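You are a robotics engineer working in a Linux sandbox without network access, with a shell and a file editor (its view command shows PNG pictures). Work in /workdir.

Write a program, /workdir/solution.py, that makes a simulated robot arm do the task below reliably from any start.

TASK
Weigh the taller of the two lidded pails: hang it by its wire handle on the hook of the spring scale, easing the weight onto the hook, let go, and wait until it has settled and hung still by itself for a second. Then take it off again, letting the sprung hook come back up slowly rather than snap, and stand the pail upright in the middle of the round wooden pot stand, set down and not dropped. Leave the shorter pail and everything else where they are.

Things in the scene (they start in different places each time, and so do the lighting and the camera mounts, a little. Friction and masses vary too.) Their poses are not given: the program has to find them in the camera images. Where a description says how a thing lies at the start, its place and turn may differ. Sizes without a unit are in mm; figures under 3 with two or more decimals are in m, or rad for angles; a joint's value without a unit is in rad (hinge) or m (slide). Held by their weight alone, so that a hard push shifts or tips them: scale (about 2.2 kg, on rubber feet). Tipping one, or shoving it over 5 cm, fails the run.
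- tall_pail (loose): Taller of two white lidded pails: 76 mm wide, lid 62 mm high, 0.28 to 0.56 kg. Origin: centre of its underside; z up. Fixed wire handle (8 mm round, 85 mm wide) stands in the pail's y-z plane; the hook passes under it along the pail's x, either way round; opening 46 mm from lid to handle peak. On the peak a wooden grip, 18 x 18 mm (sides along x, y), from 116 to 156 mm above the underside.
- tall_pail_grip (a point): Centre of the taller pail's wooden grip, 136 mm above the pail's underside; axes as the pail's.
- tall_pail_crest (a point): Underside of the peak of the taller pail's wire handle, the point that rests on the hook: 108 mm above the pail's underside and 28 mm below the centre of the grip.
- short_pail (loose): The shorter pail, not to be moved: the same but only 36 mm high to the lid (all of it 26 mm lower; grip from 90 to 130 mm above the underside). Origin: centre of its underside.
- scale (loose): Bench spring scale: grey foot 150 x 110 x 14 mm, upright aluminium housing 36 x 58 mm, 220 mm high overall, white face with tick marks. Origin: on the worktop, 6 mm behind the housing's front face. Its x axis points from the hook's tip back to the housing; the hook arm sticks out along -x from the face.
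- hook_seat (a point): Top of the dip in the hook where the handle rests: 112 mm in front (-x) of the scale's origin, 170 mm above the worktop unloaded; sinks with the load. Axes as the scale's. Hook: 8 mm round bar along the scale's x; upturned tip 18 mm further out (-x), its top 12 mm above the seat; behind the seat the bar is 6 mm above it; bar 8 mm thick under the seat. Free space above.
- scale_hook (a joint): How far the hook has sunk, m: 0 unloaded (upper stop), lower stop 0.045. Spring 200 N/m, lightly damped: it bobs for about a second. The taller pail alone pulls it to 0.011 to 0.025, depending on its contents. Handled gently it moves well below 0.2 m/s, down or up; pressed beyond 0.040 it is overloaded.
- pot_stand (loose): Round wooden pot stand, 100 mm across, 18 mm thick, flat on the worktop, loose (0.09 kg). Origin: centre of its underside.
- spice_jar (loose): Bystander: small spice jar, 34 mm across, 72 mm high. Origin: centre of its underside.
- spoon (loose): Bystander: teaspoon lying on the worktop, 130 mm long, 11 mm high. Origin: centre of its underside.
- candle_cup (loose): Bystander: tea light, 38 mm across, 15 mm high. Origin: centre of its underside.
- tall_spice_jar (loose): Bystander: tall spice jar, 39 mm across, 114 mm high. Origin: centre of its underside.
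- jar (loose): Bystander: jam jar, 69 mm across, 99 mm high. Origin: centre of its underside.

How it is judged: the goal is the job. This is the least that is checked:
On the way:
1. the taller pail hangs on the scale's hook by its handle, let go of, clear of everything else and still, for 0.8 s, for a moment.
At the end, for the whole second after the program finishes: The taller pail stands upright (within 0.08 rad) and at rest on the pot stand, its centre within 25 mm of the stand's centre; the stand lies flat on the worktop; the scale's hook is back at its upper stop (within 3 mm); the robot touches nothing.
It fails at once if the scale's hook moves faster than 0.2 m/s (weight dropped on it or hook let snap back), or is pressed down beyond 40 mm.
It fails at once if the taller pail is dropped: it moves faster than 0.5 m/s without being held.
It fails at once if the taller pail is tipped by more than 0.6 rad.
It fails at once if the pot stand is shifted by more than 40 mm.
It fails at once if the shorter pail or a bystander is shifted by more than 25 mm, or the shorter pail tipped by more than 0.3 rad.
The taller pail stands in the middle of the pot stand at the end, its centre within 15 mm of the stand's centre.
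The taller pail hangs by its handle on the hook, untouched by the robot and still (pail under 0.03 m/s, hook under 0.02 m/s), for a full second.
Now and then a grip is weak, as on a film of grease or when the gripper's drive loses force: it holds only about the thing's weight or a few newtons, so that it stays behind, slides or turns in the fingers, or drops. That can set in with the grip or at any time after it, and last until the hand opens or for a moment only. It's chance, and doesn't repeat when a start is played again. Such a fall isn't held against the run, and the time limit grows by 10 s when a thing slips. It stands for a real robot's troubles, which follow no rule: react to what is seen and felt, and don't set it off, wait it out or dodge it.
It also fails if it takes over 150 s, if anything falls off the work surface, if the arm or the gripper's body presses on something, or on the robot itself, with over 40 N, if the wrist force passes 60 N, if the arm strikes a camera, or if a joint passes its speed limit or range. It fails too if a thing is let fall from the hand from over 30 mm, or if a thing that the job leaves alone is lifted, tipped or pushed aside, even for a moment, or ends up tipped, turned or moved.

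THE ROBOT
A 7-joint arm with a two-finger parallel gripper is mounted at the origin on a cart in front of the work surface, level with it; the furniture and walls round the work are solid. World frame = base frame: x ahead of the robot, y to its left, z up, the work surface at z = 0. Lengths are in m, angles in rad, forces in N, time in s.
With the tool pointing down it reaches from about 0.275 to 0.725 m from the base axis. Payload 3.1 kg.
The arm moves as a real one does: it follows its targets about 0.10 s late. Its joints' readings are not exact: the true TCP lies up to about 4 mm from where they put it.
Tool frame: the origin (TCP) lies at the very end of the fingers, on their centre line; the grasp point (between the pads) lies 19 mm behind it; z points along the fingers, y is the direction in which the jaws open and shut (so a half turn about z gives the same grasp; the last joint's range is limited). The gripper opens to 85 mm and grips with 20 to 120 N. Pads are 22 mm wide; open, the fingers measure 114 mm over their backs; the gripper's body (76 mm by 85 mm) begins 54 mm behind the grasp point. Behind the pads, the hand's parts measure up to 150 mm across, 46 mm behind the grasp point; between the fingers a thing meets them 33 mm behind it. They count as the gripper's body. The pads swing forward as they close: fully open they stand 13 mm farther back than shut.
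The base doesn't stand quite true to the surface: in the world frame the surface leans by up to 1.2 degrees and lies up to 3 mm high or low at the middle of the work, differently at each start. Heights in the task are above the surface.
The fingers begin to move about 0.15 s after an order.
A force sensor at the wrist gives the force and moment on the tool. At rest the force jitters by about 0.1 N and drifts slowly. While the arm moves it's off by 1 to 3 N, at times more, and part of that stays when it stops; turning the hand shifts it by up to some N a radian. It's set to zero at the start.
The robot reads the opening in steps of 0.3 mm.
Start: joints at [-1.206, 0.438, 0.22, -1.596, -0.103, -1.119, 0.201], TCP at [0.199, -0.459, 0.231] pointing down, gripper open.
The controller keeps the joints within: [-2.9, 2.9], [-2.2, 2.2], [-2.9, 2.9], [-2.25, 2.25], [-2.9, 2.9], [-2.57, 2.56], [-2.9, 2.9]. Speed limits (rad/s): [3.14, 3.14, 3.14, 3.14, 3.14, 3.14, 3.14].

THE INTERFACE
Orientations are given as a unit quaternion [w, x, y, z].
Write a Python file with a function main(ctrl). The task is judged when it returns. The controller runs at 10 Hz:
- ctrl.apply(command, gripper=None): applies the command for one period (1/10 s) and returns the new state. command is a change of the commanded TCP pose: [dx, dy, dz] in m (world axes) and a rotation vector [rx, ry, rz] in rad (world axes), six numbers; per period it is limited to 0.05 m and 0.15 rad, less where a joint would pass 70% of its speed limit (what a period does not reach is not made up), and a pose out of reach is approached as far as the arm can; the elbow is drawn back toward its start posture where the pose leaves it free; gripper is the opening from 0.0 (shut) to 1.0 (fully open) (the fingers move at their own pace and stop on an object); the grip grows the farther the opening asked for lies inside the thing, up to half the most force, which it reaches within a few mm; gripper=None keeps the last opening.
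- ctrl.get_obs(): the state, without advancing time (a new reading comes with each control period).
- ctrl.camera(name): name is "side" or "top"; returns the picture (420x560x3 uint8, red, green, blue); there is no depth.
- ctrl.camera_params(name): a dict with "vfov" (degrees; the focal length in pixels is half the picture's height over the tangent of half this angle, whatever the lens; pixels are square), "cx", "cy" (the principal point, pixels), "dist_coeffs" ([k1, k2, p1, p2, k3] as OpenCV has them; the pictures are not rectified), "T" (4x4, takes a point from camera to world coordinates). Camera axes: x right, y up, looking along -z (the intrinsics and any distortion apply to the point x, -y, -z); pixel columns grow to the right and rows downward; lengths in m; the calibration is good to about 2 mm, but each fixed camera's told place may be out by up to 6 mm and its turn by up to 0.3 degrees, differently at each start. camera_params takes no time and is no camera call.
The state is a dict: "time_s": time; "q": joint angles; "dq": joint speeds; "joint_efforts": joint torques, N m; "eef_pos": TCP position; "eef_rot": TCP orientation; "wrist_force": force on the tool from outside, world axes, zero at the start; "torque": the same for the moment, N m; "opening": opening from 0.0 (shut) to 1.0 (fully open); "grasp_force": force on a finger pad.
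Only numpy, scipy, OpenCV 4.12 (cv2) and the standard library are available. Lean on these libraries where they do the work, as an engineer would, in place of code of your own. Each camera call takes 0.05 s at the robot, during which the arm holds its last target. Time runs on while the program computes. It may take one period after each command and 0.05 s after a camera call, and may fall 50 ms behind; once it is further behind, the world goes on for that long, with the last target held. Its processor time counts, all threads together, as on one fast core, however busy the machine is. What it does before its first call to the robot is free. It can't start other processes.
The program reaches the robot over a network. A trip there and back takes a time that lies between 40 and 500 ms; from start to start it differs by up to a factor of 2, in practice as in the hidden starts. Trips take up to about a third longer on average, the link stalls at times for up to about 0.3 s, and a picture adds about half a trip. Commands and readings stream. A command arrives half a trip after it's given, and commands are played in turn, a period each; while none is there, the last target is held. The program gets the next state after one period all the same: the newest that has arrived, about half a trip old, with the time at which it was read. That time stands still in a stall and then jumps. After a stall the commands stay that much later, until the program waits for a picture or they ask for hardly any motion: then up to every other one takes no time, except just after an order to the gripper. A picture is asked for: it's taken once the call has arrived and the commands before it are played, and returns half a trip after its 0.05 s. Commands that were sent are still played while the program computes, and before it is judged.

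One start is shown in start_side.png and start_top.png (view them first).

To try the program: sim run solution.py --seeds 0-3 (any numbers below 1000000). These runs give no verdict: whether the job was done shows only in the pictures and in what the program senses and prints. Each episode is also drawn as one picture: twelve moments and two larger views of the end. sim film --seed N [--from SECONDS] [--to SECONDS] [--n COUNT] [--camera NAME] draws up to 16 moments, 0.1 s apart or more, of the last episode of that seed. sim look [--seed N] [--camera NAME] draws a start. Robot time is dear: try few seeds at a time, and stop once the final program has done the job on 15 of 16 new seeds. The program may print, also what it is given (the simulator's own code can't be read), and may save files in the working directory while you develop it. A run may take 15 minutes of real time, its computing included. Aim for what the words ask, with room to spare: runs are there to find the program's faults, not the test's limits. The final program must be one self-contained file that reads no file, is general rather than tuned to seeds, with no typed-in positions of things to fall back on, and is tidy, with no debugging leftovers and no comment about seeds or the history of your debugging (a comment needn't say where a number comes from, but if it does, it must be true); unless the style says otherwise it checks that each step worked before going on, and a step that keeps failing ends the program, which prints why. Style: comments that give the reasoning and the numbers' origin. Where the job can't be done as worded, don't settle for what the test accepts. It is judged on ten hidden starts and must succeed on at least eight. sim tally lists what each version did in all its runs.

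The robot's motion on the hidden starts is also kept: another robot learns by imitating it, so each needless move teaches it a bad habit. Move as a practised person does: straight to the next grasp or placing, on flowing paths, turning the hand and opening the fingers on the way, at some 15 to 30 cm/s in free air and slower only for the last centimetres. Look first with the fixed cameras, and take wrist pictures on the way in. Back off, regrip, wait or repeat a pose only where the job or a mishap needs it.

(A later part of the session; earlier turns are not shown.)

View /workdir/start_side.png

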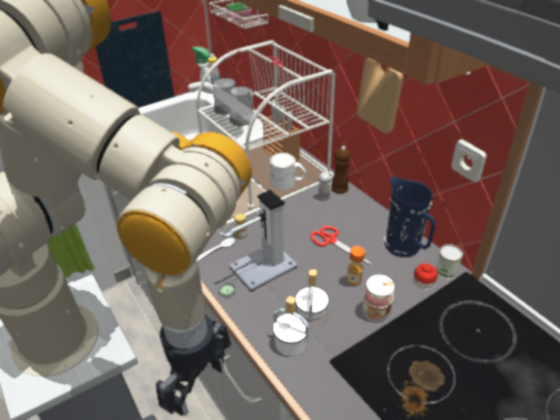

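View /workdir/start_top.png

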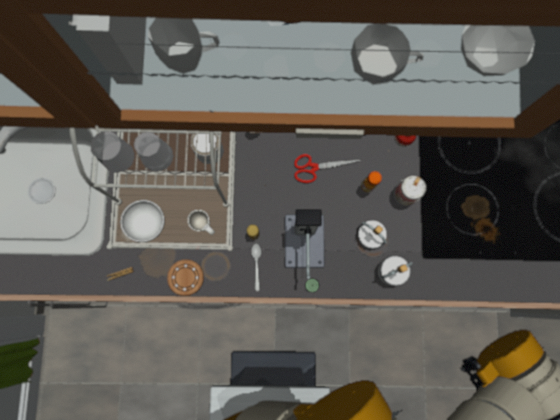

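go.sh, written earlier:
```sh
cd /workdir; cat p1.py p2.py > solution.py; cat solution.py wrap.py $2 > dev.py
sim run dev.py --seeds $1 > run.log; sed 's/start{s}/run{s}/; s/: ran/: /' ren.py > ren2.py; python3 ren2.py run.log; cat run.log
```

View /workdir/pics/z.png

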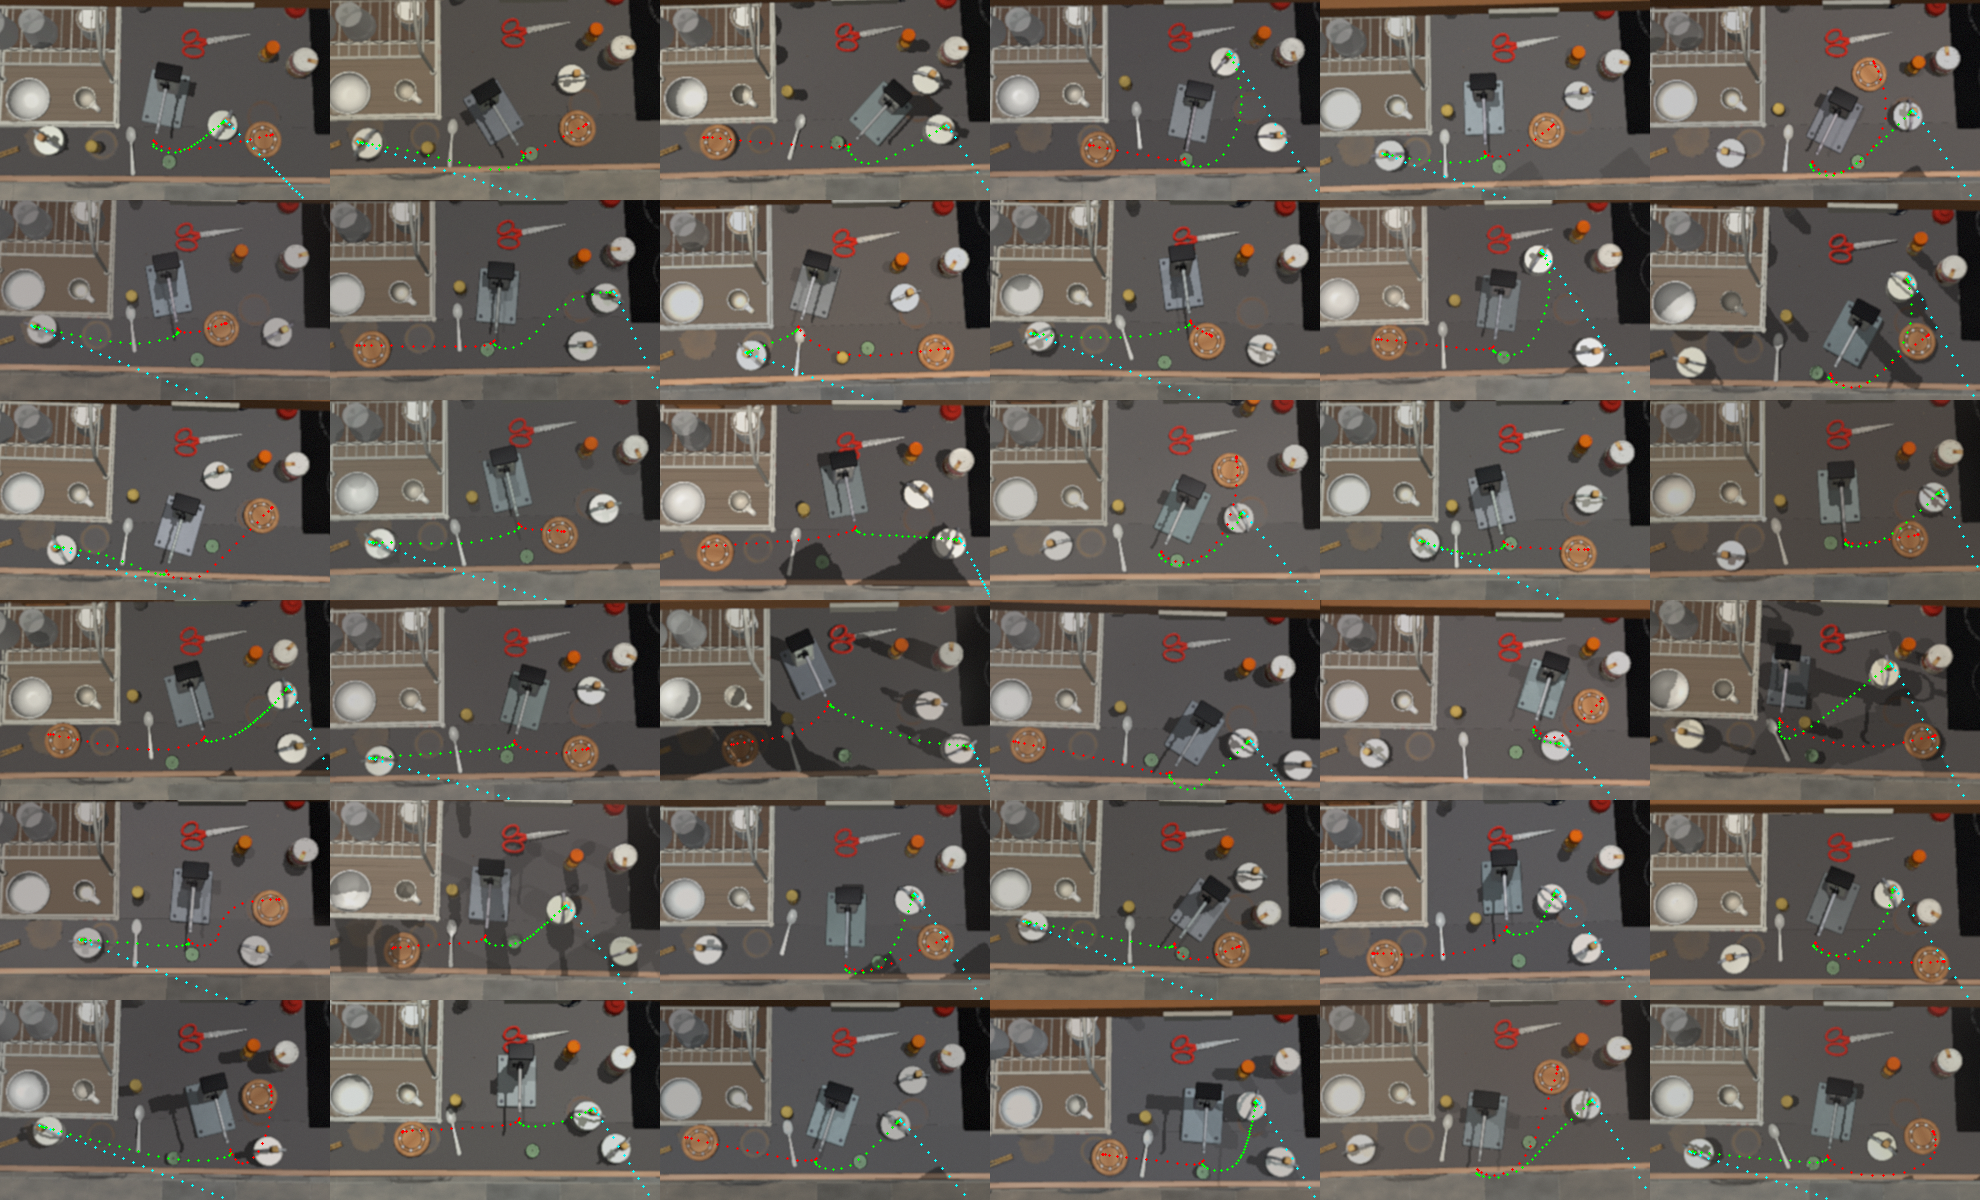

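```bash
cd /workdir; bash go.sh 0; bash go.sh 3; cat > lg.py <<'E'
import pickle,numpy as np,sys
np.set_printoptions(precision=1,suppress=True,linewidth=200,floatmode="fixed")
d=pickle.load(open(f"data/run{sys.argv[1]}.pkl","rb"))
for o in d["log"]:
    if float(sys.argv[2])<=o["time_s"]<=float(sys.argv[3]): print("%.2f"%o["time_s"],o["phase"][:6],"cz %.1f"%(o["cmd"][2]*1e3),o["eef_pos"]*1e3,"F %.2f %.2f %.2f"%tuple(o["wrist_force"]),"g %.2f %.3f %.0f"%(o["g"],o["opening"],o["grasp_force"]))
E
python3 lg.py 0 5 40
```

```text
seed 0: ran (18.81 s, 0.79 s of it while the program computed)
  peaks (forces smoothed over 0.04 s; joint_speed as a share of its limit): {'wrist_N': 6.3, 'joint_speed': 0.37}
  printed:
    0.384769
    DBG hover corr [-0.1   0.82  0.26] 15.760361 Grasp(across=False, tilt=0.0)
      1.0-  9.2 pick_up in_hand [0. 0. 0.] W None
     11.5- 12.4 see_held_pail in_hand [-3.14  3.47  0.75] W 5.35
     13.5- 15.9 ease_onto_hook in_hand [-3.14  3.47  0.75] W 5.35
    DBG hang 16.7333 [-1.8   0.99 -0.74]
    Trying again: the pail is not on the hook.
    Giving up: lost.
seed 0 drawn, picture: /workdir/pics/film_38_0.png
1 run
seed 3: ran (33.95 s, 0.86 s of it while the program computed)
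  peaks (forces smoothed over 0.04 s; joint_speed as a share of its limit): {'wrist_N': 21.87, 'joint_speed': 0.33}
  printed:
    0.357161
    DBG hover corr [-0.67  1.96 -0.67] 51.86914 Grasp(across=True, tilt=0.3)
      1.0-  8.2 pick_up in_hand [0. 0. 0.] W None
     10.7- 11.6 see_held_pail in_hand [1.02 1.86 0.01] W 5.25
     12.7- 15.0 ease_onto_hook in_hand [1.02 1.86 0.01] W 5.25
    DBG hang 15.9333 [-0.75  1.63  0.61]
    DBG hang 16.5917 [-1.25  0.73  0.36]
    DBG hang 17.2917 [-1.32  0.09  0.15]
    DBG hang 17.9 [-1.16  0.32  0.35]
    DBG hang 18.575 [-0.87  1.48  0.53]
    DBG hang 19.225 [-0.78  1.72  0.83]
    DBG hang 19.8167 [-0.78  1.65  0.71]
     15.0- 19.8 let_settle in_hand [1.02 1.86 0.01] W 5.25
     23.0- 24.0 see_held_pail in_hand [0.9  0.25 0.08] W 5.25
     19.8- 24.0 unhook in_hand [0.9  0.25 0.08] W 5.25
     26.1- 27.1 see_held_pail in_hand [ 2.2   0.72 -0.52] W 5.25
    DBG touch [-0.22  0.15 -0.5 ]
    DBG final [-0.94 -0.23  0.  ]
     24.0- 32.4 set_down in_hand [ 2.2   0.72 -0.52] W 5.25
    The pail is weighed and stands on the pot stand.
seed 3 drawn, picture: /workdir/pics/film_39_3.png
1 run
5.08 pick_u cz 162.9 [ 468.8 -206.5  187.2] F -1.21 -1.92 -1.03 g 0.60 0.600 0
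5.16 pick_u cz 161.8 [ 483.8 -192.6  183.9] F -2.09 -1.84 -1.41 g 0.60 0.600 0
5.28 pick_u cz 161.7 [ 502.6 -174.6  178.3] F -0.67 -1.93 -0.19 g 0.60 0.600 0
5.37 pick_u cz 161.7 [ 513.9 -162.6  173.5] F 0.04 -0.13 0.32 g 0.60 0.600 0
5.47 pick_u cz 161.7 [ 519.2 -157.7  168.2] F -0.64 -0.75 0.11 g 0.60 0.600 0
6.30 pick_u cz 160.7 [ 522.5 -157.3  162.1] F -1.06 -1.10 -0.06 g 0.60 0.600 0
6.45 pick_u cz 157.4 [ 522.5 -157.3  162.0] F -1.01 -0.98 -0.04 g 0.60 0.600 0
6.55 pick_u cz 151.8 [ 522.5 -157.3  162.0] F -0.96 -1.16 0.00 g 0.60 0.600 0
6.64 pick_u cz 144.8 [ 522.5 -157.3  162.0] F -0.85 -1.18 0.15 g 0.60 0.600 0
6.72 pick_u cz 137.8 [ 522.7 -157.2  161.8] F -0.61 -1.19 0.31 g 0.60 0.600 0
6.83 pick_u cz 130.9 [ 523.0 -157.4  160.5] F -1.09 -1.19 0.68 g 0.60 0.600 0
6.91 pick_u cz 125.0 [ 522.8 -157.4  158.1] F -1.64 -0.74 0.42 g 0.60 0.600 0
7.06 pick_u cz 121.4 [ 524.6 -157.2  150.9] F -1.12 -1.09 0.49 g 0.60 0.600 0
7.14 pick_u cz 120.1 [ 525.2 -157.2  145.4] F -0.72 -1.01 1.18 g 0.60 0.600 0
7.25 pick_u cz 120.0 [ 523.5 -156.3  137.1] F -1.38 -0.98 -0.52 g 0.60 0.600 0
7.35 pick_u cz 120.0 [ 523.0 -155.8  130.3] F -0.49 -0.90 0.49 g 0.46 0.600 0
7.45 pick_u cz 120.0 [ 522.6 -155.8  124.6] F -0.96 -0.80 -0.11 g 0.33 0.600 0
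7.55 pick_u cz 120.0 [ 522.4 -156.2  121.3] F -0.58 -0.87 0.04 g 0.19 0.600 0
7.65 pick_u cz 120.0 [ 521.6 -156.8  119.9] F -0.82 -1.46 0.13 g 0.05 0.600 0
7.74 pick_u cz 120.0 [ 520.3 -156.3  119.3] F -1.24 -0.76 -0.01 g 0.05 0.600 0
7.83 pick_u cz 120.0 [ 520.7 -156.2  119.6] F -0.98 -1.02 0.17 g 0.05 0.558 0
7.95 pick_u cz 120.0 [ 521.8 -156.4  120.1] F -0.80 -1.03 -0.02 g 0.05 0.393 0
8.05 pick_u cz 120.0 [ 522.2 -156.4  120.1] F 0.47 -1.49 0.27 g 0.05 0.255 0
8.14 pick_u cz 120.0 [ 522.6 -156.4  120.3] F -0.67 -1.27 1.30 g 0.05 0.207 57
8.22 pick_u cz 121.0 [ 522.5 -156.4  120.3] F -0.75 -1.33 1.44 g 0.05 0.207 58
8.33 pick_u cz 124.2 [ 522.6 -156.4  120.2] F -0.68 -1.63 1.40 g 0.05 0.207 57
8.43 pick_u cz 128.2 [ 522.6 -156.4  120.2] F -0.99 -1.57 1.55 g 0.05 0.207 57
8.55 pick_u cz 131.2 [ 522.6 -156.4  120.2] F -1.16 -1.47 1.53 g 0.05 0.207 57
8.64 pick_u cz 132.0 [ 522.6 -156.4  120.2] F -1.27 -1.81 0.62 g 0.05 0.207 57
8.76 pick_u cz 132.0 [ 523.0 -155.8  120.5] F -0.64 -0.69 -5.35 g 0.05 0.207 57
8.84 pick_u cz 132.0 [ 522.7 -155.3  121.5] F -0.86 -0.91 -5.18 g 0.05 0.207 57
8.93 pick_u cz 132.0 [ 521.2 -155.3  123.5] F -2.39 -0.90 -6.03 g 0.05 0.207 57
9.04 pick_u cz 132.0 [ 522.3 -156.0  128.8] F -1.13 -1.22 -4.46 g 0.05 0.207 57
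9.15 pick_u cz 132.0 [ 522.9 -156.3  131.5] F -0.73 -1.12 -4.82 g 0.05 0.207 57
9.25 pick_u cz 133.3 [ 522.4 -156.2  131.7] F -1.16 -0.96 -5.22 g 0.05 0.207 57
9.35 pick_u cz 137.3 [ 522.5 -156.3  132.2] F -0.62 -1.12 -5.16 g 0.05 0.207 57
9.44 pick_u cz 144.9 [ 522.7 -156.4  132.6] F -1.15 -0.93 -4.82 g 0.05 0.207 57
9.54 pick_u cz 153.9 [ 522.9 -156.5  133.0] F -0.82 -1.07 -5.54 g 0.05 0.207 57
9.65 pick_u cz 162.0 [ 522.9 -156.5  133.5] F -0.83 -1.50 -5.04 g 0.05 0.207 57
9.74 pick_u cz 167.4 [ 522.5 -156.3  134.0] F -1.07 -1.27 -5.28 g 0.05 0.207 57
9.81 pick_u cz 170.4 [ 521.6 -155.8  134.5] F -0.80 -1.47 -5.79 g 0.05 0.207 57
9.88 pick_u cz 172.5 [ 520.1 -154.8  137.5] F -1.39 -1.63 -6.64 g 0.05 0.207 57
10.05 pick_u cz 174.2 [ 518.9 -149.2  155.1] F 0.93 -1.30 -4.64 g 0.05 0.207 57
10.13 pick_u cz 175.8 [ 513.4 -142.0  162.9] F -0.23 -1.02 -5.96 g 0.05 0.207 57
10.24 pick_u cz 177.4 [ 502.7 -130.3  169.5] F -2.27 0.10 -4.21 g 0.05 0.207 57
10.33 pick_u cz 179.0 [ 493.7 -120.8  172.8] F -1.36 -1.04 -5.67 g 0.05 0.207 57
10.46 pick_u cz 180.6 [ 485.5 -109.6  175.6] F -0.99 -0.59 -5.55 g 0.05 0.207 57
10.55 pick_u cz 182.3 [ 480.0 -102.5  177.1] F -0.62 -0.89 -4.69 g 0.05 0.207 57
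10.65 pick_u cz 184.2 [474.6 -95.1 178.7] F -0.61 -1.28 -4.49 g 0.05 0.207 57
10.73 pick_u cz 186.6 [470.3 -89.1 180.1] F -0.63 -1.34 -5.28 g 0.05 0.207 57
10.85 pick_u cz 189.9 [464.5 -80.7 181.9] F -1.48 -1.38 -5.83 g 0.05 0.207 57
10.95 pick_u cz 194.8 [459.9 -73.2 183.6] F -0.23 -1.21 -5.21 g 0.05 0.207 57
11.03 pick_u cz 200.2 [456.1 -66.6 185.0] F -0.75 -1.26 -4.89 g 0.05 0.207 57
11.12 pick_u cz 204.9 [452.5 -59.5 186.5] F -1.65 -1.34 -5.42 g 0.05 0.207 57
11.25 pick_u cz 207.5 [447.7 -46.4 189.6] F -1.27 -0.48 -5.11 g 0.05 0.207 57
11.31 pick_u cz 208.5 [446.9 -39.4 191.3] F -1.56 -1.62 -5.18 g 0.05 0.207 57
11.45 pick_u cz 208.6 [443.6 -18.2 196.1] F -2.66 -0.77 -6.80 g 0.05 0.207 57
11.54 pick_u cz 208.6 [445.0  -3.6 200.7] F -1.14 0.18 -6.29 g 0.05 0.207 57
11.62 see_he cz 208.6 [448.8   6.0 204.9] F -1.32 -1.29 -4.59 g 0.05 0.207 57
11.73 see_he cz 208.6 [455.6  17.1 210.0] F -0.12 0.16 -4.56 g 0.05 0.207 57
12.49 see_he cz 208.6 [461.7  19.3 208.9] F -0.88 0.16 -4.87 g 0.05 0.207 57
12.58 see_he cz 208.5 [461.6  19.2 208.8] F -0.68 -0.02 -5.15 g 0.05 0.207 57
12.69 see_he cz 208.3 [461.4  19.2 208.8] F -0.85 -0.11 -5.14 g 0.05 0.207 57
12.78 see_he cz 208.1 [461.3  19.2 208.7] F -0.92 0.01 -5.17 g 0.05 0.207 57
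12.88 see_he cz 208.0 [461.4  19.2 208.7] F -1.08 0.29 -4.91 g 0.05 0.207 57
12.99 see_he cz 207.9 [462.3  18.7 208.5] F -0.92 -0.12 -4.86 g 0.05 0.207 57
13.09 see_he cz 207.9 [464.5  17.1 208.5] F -1.94 0.32 -5.17 g 0.05 0.207 57
13.18 see_he cz 207.9 [470.2  15.4 208.7] F -1.09 0.02 -4.75 g 0.05 0.207 57
13.26 see_he cz 207.9 [476.5  13.6 208.5] F -0.76 0.08 -5.14 g 0.05 0.207 57
13.38 see_he cz 207.9 [484.7  10.9 207.9] F -0.80 -0.16 -5.61 g 0.05 0.207 57
13.49 see_he cz 207.9 [492.2   9.3 207.8] F -1.56 0.10 -5.27 g 0.05 0.207 57
13.57 ease_o cz 202.9 [498.0   8.3 207.9] F -0.79 -0.34 -5.46 g 0.05 0.207 57
13.69 ease_o cz 197.9 [505.6   6.8 207.9] F -0.33 0.25 -4.92 g 0.05 0.207 57
13.75 ease_o cz 192.9 [508.6   6.2 207.9] F -0.75 0.03 -4.84 g 0.05 0.207 57
13.83 ease_o cz 187.9 [511.4   5.6 207.8] F -1.23 -0.42 -5.07 g 0.05 0.207 57
13.97 ease_o cz 185.4 [512.9   5.2 207.8] F -1.58 -0.02 -4.18 g 0.05 0.207 57
14.08 ease_o cz 182.9 [514.5   5.3 204.8] F -0.32 -0.02 -3.73 g 0.05 0.207 57
14.19 ease_o cz 180.4 [513.3   5.5 197.8] F -1.33 -0.20 -5.32 g 0.05 0.207 57
14.28 ease_o cz 177.9 [512.7   5.4 192.6] F -0.97 -0.18 -5.14 g 0.05 0.207 57
14.37 ease_o cz 175.4 [512.9   5.4 188.7] F -0.82 -0.07 -5.39 g 0.05 0.207 57
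14.45 ease_o cz 172.9 [512.7   5.3 186.2] F -1.23 -0.20 -5.29 g 0.05 0.207 57
14.54 ease_o cz 170.4 [513.2   5.3 184.3] F -0.85 -0.25 -4.34 g 0.05 0.207 57
14.68 ease_o cz 167.9 [513.2   5.3 181.1] F -0.75 0.05 -3.99 g 0.05 0.207 57
14.76 ease_o cz 165.4 [513.2   5.3 179.0] F -0.64 -0.07 -3.53 g 0.05 0.207 57
14.88 ease_o cz 162.9 [513.2   5.4 176.0] F -1.01 -0.25 -3.03 g 0.05 0.207 57
14.97 ease_o cz 160.9 [513.2   5.4 173.7] F -0.92 0.36 -2.41 g 0.05 0.207 57
15.09 ease_o cz 160.3 [513.2   5.4 170.7] F -1.08 0.55 -1.51 g 0.05 0.207 57
15.15 ease_o cz 160.1 [513.2   5.4 169.2] F -1.36 0.51 -1.54 g 0.05 0.207 57
15.28 ease_o cz 160.1 [513.2   5.4 165.9] F -0.56 0.62 -0.87 g 0.05 0.207 57
15.39 ease_o cz 160.1 [513.1   5.4 163.2] F -0.54 0.25 -0.37 g 0.05 0.207 57
15.46 ease_o cz 160.1 [513.1   5.4 161.9] F -0.24 0.90 0.07 g 0.05 0.207 58
15.58 ease_o cz 160.1 [513.1   5.4 160.6] F -0.29 0.42 0.02 g 0.19 0.207 58
15.69 ease_o cz 160.1 [513.1   5.4 160.4] F -0.29 0.47 0.04 g 0.32 0.207 58
15.77 ease_o cz 160.1 [513.0   5.4 160.2] F 0.03 0.40 0.39 g 0.46 0.207 58
15.90 ease_o cz 160.1 [512.9   5.3 159.9] F 0.23 0.39 0.24 g 0.60 0.207 58
15.97 let_se cz 160.1 [512.9   5.3 159.7] F 0.06 0.63 0.32 g 0.60 0.207 58
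16.09 let_se cz 160.1 [512.7   5.2 159.5] F 0.27 0.19 0.56 g 0.60 0.207 58
```

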